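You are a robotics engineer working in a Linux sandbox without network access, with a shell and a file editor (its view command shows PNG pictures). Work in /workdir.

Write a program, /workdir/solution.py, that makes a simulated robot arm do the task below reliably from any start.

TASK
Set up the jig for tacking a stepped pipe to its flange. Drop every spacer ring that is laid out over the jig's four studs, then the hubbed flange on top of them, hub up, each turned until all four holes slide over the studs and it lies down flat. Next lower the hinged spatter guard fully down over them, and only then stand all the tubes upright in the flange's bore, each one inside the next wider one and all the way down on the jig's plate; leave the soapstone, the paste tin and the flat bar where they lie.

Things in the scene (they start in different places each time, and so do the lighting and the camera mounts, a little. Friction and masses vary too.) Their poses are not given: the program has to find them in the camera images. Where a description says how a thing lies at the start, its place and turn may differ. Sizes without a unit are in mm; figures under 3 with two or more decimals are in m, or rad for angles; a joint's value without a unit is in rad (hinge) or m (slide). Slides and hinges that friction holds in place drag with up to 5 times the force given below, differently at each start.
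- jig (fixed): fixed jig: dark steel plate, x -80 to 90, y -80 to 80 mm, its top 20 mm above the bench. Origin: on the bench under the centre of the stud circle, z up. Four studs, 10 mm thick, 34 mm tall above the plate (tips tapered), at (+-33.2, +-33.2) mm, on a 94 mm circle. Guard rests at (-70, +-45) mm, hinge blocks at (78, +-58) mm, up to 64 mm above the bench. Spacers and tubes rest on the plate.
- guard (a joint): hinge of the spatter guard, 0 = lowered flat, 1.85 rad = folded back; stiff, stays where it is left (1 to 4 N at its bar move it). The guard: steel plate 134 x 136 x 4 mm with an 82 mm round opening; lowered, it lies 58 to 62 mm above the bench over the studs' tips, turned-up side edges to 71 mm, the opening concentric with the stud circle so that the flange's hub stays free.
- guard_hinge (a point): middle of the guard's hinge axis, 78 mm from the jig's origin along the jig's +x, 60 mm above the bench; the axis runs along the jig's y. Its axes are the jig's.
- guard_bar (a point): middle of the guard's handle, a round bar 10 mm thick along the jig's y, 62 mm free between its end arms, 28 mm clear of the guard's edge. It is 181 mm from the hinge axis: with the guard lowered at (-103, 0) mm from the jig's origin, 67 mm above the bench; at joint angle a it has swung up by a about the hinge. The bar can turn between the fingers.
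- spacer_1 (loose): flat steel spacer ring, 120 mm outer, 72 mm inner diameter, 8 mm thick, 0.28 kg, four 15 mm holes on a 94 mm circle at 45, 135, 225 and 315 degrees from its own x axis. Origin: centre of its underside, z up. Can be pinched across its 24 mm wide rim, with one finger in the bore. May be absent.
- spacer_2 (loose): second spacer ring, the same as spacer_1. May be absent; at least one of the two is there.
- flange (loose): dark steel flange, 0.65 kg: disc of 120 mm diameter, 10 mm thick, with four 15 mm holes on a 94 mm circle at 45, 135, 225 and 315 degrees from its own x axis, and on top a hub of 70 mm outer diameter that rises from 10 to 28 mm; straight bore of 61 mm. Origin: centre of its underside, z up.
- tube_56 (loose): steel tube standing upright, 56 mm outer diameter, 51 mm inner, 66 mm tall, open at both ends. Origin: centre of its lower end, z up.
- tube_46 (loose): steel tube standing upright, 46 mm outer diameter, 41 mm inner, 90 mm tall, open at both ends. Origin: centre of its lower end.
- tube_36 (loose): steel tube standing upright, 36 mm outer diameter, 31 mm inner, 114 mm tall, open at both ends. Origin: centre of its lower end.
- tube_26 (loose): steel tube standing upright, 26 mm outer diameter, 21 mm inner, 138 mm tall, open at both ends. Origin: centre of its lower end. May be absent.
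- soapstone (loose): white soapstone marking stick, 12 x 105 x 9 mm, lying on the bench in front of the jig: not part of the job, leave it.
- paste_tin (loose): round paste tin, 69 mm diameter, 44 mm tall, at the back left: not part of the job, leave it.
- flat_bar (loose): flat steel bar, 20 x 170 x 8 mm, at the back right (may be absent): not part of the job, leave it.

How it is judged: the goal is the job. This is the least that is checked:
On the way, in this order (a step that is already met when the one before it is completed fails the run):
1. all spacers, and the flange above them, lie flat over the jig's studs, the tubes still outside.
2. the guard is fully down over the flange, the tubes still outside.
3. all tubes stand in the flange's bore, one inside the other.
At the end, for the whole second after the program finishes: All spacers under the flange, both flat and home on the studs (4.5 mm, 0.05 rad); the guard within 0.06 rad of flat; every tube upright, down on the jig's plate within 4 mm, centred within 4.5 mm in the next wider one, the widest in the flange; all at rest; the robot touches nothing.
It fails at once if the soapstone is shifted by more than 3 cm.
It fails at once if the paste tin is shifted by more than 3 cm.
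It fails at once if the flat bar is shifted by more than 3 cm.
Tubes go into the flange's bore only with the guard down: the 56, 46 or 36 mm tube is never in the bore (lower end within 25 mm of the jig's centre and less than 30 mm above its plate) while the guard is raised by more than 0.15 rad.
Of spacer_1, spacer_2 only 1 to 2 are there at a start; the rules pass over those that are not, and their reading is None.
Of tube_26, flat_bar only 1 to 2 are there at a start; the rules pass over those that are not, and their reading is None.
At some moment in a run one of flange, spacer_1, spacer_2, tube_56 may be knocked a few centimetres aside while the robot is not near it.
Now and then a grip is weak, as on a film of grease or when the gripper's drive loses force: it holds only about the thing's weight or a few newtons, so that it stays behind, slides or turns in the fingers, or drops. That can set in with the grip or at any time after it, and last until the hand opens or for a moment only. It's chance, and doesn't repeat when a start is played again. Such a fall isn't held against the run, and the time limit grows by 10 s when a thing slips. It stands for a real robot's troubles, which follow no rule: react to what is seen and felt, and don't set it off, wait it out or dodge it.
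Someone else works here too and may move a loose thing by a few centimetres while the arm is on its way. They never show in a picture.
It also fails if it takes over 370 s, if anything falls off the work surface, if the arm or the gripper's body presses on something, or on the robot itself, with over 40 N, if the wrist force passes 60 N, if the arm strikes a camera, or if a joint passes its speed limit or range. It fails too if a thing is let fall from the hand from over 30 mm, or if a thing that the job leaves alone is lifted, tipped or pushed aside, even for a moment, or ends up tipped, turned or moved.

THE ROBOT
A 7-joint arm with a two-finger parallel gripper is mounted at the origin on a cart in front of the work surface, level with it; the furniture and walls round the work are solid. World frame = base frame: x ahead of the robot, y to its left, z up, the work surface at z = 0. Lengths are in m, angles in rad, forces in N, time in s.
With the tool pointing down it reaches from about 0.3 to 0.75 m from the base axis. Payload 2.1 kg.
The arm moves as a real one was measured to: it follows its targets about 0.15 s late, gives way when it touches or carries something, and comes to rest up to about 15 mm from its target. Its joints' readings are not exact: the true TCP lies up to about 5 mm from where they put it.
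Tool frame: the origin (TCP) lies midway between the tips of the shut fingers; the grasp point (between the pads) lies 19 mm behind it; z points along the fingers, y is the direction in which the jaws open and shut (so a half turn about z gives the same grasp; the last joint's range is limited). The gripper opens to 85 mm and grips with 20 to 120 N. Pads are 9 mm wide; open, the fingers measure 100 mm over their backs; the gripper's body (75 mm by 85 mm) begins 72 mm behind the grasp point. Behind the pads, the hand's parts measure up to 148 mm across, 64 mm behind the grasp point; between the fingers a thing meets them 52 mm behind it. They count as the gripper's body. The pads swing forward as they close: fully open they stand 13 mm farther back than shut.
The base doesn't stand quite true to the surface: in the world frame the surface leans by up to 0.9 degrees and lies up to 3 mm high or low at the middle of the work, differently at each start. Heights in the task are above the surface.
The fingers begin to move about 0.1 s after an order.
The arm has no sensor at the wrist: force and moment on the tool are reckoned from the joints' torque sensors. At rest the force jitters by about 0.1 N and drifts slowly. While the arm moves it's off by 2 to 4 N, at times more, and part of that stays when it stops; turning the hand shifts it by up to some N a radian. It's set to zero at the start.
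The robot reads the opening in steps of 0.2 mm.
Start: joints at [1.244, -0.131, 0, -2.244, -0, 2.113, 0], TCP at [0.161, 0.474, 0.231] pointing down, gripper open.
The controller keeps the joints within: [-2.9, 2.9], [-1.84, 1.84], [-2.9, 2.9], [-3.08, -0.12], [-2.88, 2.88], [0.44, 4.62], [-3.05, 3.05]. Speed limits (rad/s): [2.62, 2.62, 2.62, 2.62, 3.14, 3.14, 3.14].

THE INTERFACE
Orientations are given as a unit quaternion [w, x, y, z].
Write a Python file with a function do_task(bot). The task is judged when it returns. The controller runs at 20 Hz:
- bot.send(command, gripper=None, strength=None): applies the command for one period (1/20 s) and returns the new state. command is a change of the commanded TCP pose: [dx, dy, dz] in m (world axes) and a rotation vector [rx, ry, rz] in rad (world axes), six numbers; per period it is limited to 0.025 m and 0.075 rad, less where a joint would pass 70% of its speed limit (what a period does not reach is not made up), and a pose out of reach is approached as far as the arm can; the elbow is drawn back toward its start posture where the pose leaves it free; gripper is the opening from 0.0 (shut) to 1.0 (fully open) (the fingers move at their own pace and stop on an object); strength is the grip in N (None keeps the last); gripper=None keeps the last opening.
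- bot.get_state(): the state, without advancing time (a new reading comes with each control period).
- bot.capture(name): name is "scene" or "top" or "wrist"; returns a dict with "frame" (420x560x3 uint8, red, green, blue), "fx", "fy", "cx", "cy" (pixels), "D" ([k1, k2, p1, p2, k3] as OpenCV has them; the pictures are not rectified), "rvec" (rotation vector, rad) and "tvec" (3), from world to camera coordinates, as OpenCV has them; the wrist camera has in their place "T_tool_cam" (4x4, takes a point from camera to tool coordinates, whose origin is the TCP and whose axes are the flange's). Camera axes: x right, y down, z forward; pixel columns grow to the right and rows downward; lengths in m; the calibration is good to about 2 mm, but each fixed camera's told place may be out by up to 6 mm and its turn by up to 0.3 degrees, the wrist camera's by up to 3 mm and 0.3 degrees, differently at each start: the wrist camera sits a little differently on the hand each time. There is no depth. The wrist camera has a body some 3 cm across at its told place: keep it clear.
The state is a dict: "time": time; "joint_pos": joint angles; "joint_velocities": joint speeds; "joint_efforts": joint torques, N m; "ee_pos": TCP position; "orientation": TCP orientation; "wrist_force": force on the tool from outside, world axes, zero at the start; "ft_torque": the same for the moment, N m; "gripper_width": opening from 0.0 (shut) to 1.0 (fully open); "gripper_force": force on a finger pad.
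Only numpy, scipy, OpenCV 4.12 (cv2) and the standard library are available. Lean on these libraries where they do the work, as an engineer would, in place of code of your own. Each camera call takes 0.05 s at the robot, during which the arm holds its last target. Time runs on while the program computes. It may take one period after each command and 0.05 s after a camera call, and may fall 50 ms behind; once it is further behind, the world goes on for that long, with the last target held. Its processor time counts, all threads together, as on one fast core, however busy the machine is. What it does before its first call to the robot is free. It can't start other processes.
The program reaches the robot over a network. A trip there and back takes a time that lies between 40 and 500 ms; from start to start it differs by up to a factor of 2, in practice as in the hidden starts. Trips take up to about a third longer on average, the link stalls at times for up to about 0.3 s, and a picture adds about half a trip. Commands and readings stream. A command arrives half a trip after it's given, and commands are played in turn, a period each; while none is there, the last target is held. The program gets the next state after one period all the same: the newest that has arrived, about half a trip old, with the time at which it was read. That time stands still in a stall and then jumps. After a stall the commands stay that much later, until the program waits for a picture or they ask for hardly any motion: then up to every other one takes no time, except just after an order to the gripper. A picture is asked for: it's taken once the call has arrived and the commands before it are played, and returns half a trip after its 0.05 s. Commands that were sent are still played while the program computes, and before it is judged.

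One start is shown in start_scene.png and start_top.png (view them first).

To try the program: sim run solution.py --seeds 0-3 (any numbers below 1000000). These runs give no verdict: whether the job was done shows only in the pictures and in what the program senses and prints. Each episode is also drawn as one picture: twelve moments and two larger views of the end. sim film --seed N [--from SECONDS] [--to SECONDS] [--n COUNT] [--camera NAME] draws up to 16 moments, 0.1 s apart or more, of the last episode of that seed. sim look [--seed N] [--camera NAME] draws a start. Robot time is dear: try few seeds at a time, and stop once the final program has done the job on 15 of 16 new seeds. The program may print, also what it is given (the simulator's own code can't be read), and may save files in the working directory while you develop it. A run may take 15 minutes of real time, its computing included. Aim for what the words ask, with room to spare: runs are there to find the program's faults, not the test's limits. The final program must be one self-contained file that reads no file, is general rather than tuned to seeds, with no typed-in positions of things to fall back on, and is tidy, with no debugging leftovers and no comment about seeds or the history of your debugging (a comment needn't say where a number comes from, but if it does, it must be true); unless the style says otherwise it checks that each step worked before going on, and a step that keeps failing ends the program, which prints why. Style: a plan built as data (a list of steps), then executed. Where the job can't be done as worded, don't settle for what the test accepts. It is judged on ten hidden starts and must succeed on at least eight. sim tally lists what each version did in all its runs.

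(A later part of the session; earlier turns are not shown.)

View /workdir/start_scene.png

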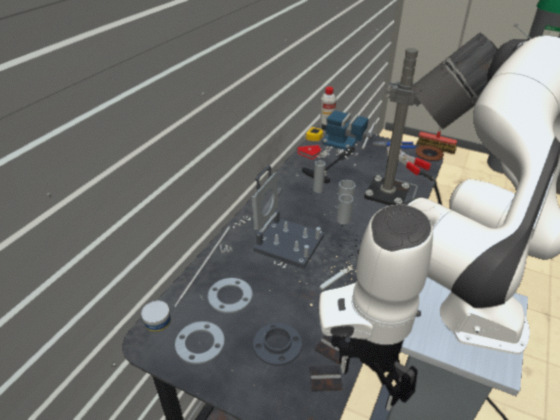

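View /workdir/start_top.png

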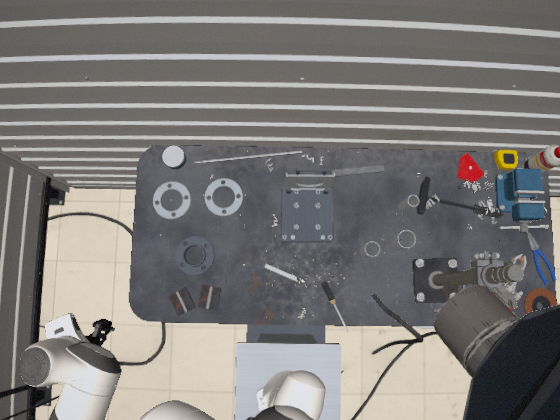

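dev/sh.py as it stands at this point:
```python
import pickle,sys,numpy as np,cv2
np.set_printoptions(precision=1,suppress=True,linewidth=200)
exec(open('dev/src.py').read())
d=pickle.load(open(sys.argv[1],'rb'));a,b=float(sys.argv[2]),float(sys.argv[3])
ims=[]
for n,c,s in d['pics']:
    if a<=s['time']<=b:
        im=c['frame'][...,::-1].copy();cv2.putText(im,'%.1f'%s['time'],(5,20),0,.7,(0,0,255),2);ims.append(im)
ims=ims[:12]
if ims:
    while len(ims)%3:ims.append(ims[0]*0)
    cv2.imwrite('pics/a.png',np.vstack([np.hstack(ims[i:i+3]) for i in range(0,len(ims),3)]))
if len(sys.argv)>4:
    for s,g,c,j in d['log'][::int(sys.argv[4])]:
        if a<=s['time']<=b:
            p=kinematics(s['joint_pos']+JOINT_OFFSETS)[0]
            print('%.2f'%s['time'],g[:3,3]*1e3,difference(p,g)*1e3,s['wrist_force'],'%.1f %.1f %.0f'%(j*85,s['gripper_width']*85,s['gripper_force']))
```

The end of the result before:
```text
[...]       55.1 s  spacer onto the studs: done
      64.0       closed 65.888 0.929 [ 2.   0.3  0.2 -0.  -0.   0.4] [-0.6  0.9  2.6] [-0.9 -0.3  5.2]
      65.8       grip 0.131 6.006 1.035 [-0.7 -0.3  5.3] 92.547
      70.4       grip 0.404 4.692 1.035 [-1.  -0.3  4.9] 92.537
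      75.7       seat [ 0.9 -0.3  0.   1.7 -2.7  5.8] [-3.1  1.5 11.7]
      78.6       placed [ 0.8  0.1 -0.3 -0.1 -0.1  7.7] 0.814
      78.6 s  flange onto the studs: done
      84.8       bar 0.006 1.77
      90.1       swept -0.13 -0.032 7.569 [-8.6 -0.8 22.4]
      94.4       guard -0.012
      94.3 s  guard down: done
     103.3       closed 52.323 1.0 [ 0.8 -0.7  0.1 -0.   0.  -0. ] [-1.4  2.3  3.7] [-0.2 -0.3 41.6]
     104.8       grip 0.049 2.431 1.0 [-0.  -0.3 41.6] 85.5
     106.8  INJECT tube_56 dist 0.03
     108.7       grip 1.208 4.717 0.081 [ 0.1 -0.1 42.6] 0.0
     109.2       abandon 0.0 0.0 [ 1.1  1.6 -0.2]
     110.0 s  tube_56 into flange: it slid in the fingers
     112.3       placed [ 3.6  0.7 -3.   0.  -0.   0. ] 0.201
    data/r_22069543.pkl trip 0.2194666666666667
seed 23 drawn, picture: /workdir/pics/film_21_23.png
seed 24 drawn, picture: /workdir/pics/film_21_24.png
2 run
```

```bash
cd /workdir && sim film --seed 23 --from 126 --to 160 --n 12; sim film --seed 24 --from 105 --to 117 --n 12; python3 dev/sh.py data/r_22075308.pkl 152 160 6; cp pics/a.png pics/b.png; python3 dev/sh.py data/r_22069543.pkl 108 117 6
```

```text
picture: /workdir/pics/part_1_23.png
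picture: /workdir/pics/part_2_24.png
152.56 [531.6 -99.  247.9] [  2.3   0.1   0.4  -3.4  -4.7 -13.5] [-1.3 -4.9 -0.8] 85.0 84.9 0
152.81 [ 531.2 -106.1  249.8] [ 2.8  7.2 -1.4 -3.7 -5.  36.9] [-1.3 -4.9 -0.7] 85.0 84.9 0
153.14 [ 529.6 -134.4  257.1] [  7.9  31.1  -4.3  -6.6  -9.7 211.7] [-2.3 -2.8 -1.4] 85.0 84.9 0
153.44 [ 526.9 -181.7  269.3] [  9.7  54.6 -10.4  -9.   -9.2 394.2] [-3.  -2.2 -1. ] 85.0 84.9 0
153.75 [ 523.8 -234.5  283. ] [  8.9  59.  -11.3 -14.5 -10.9 460.8] [-3.8 -3.3  1. ] 85.0 84.9 0
154.05 [ 521.4 -276.6  293.9] [  7.   48.4  -9.  -21.3  -6.5 405.3] [-5.6 -2.2 -0. ] 85.0 84.9 0
154.35 [ 520.2 -297.2  299.3] [  3.2  21.1  -3.1 -19.3  -3.3 227.1] [-6.1 -2.7 -1.6] 85.0 84.9 0
154.62 [ 520. -300.  300.] [  3.3   2.    1.6 -14.8  -1.5  62.8] [-6.1 -0.9 -0.6] 85.0 84.9 0
154.95 [ 520. -300.  300.] [  3.2  -4.7   2.9 -13.2   1.7  -3.5] [-7.  -0.2 -1.1] 85.0 84.9 0
156.31 [ 519.8 -300.1  299.9] [  4.   -3.9   2.9  -9.9   0.3 -10.9] [-7.2 -0.4 -1.1] 85.0 84.9 0
156.60 [ 509.6 -302.8  297.3] [ 14.   -1.4   5.4  -9.   -0.3 -82.4] [-7.1 -0.5 -0.7] 85.0 84.9 0
156.90 [ 477.2 -311.4  289. ] [  41.     7.8    9.2   -2.7    3.2 -275. ] [-4.7 -1.5 -0.9] 85.0 84.9 0
157.22 [ 427.2 -324.8  276.1] [  62.    11.1   15.2    3.7    7.8 -444.9] [-6.2 -1.8  2. ] 85.0 84.9 0
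157.50 [ 374.3 -339.   262.4] [  69.9   13.2   17.     8.    12.6 -520.6] [-4.7 -2.7  0.1] 85.0 84.9 0
157.78 [ 334.8 -349.5  252.3] [  58.3   10.3   14.4   10.3   11.  -460.2] [-2.9 -5.2 -0.8] 85.0 84.9 0
158.12 [ 317.7 -354.1  247.8] [  29.2    7.7    7.2    6.5    0.2 -208.5] [24.8  5.5  0.5] 85.0 84.9 0
158.42 [ 316.2 -354.5  247.5] [ 30.5  11.6   7.5  -6.  -18.8 -41.1] [17.8  8.4  3.7] 85.0 84.9 0
158.72 [ 316.2 -354.5  247.5] [ 30.1  12.4   7.5  -9.8 -21.2   3.8] [18.7  8.7  4.2] 85.0 84.9 0
158.99 [ 316.2 -354.5  247.5] [ 29.6  11.9   7.4 -13.7 -19.1   9.2] [19.3  8.1  3.4] 85.0 84.9 0
159.32 [ 336.4 -346.4  252.5] [ 8.9  3.1  2.3 -8.9 -4.   6.4] [20.3  7.4  3.1] 85.0 84.9 0
159.62 [ 317.9 -353.8  247.9] [ 26.5  10.    6.8 -19.9 -13.1  16.6] [29.2 12.2  1.8] 85.0 84.9 0
108.92 [561.3 -52.9 125.3] [ 4.7  6.1 -0.1  1.3 -4.5  6.6] [ 1.   1.4 -0.4] 0.0 0.0 0
109.22 [561.3 -52.9 125.3] [ 4.7  5.9 -0.1  1.  -4.4  6.5] [ 1.1  1.6 -0.2] 0.0 0.0 0
109.53 [561.3 -52.9 136.3] [  4.7   5.8 -11.1  -0.2  -4.3   6.6] [ 1.   1.8 -0.1] 0.0 0.0 0
109.84 [561.3 -52.9 161.2] [  7.    2.7 -31.6  -1.2  -4.4   1.5] [ 0.2  2.8 -2.3] 0.0 0.0 0
110.12 [561.3 -52.9 165.2] [ 10.    0.4 -10.8   2.   -3.9   0.6] [ 0.9  0.9 -1.7] 85.0 0.0 0
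110.42 [561.3 -53.  160.4] [  7.6   0.8   6.6  -0.7  -4.2 161.3] [ 0.8  1.5 -1. ] 85.0 0.0 0
110.73 [561.3 -53.1 150.1] [  3.4   2.5  11.8  -5.5  -1.4 472. ] [ 2.2  1.2 -0.2] 85.0 43.2 0
111.02 [561.2 -53.2 142.9] [  1.1   2.7   9.6  -8.2  -0.8 489.1] [ 2.1  1.2 -0.8] 85.0 84.4 0
111.33 [561.2 -53.2 142. ] [  1.1   2.8  -0.3  -1.1   3.8 182.5] [ 2.1 -0.1  0.4] 85.0 84.9 0
111.58 [561.2 -53.2 142. ] [ 1.4  2.9 -4.   2.   4.2 34.5] [1.6 0.9 0.5] 85.0 84.9 0
112.33 [561.4 -53.4 142.7] [ 1.4  3.1 -4.7  2.8  3.8 -0.8] [1.8 1.1 0.8] 85.0 84.9 0
112.68 [568.8 -61.4 165.8] [  -5.8   11.1  -27.6    5.4    5.8 -202.3] [1.7 0.9 0.3] 85.0 84.9 0
112.99 [578.9 -72.3 197.4] [  -5.2   20.4  -42.7    8.4   -0.2 -388.2] [ 1.8  0.6 -1.1] 85.0 84.9 0
113.28 [580.4 -73.9 202. ] [   4.7    9.5  -11.3    5.5   -6.9 -163.7] [ 1.2  0.7 -0.8] 85.0 84.9 0
113.56 [580.4 -73.9 202. ] [  7.2   4.8   2.5   4.   -4.2 -21.6] [ 2.1  1.4 -0.5] 85.0 84.9 0
115.26 [580.8 -73.7 202.1] [ 6.1  4.7  2.2  4.1 -2.3 -4.4] [ 2.   1.4 -0.1] 85.0 84.9 0
115.54 [600.2 -64.7 206.9] [ -13.4   -4.3   -2.6    6.1   -1.3 -119.1] [ 2.   1.2 -0.1] 85.0 84.9 0
115.86 [652.9 -40.5 219.8] [ -55.8  -21.8  -13.3   10.3   -2.7 -364.9] [-0.2 -0.2 -0.7] 85.0 84.9 0
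116.15 [714.5 -12.2 234.8] [ -80.5  -31.5  -17.5   14.    -7.7 -520.1] [-1.1  1.2 -0.7] 85.0 84.9 0
116.46 [751.7   5.  244. ] [ -57.6  -17.5  -10.3   11.2  -14.6 -386.7] [-0.1  1.5  1.2] 85.0 84.9 0
```

View /workdir/pics/part_1_23.png

View /workdir/pics/part_2_24.png

View /workdir/pics/a.png

View /workdir/start_top.png

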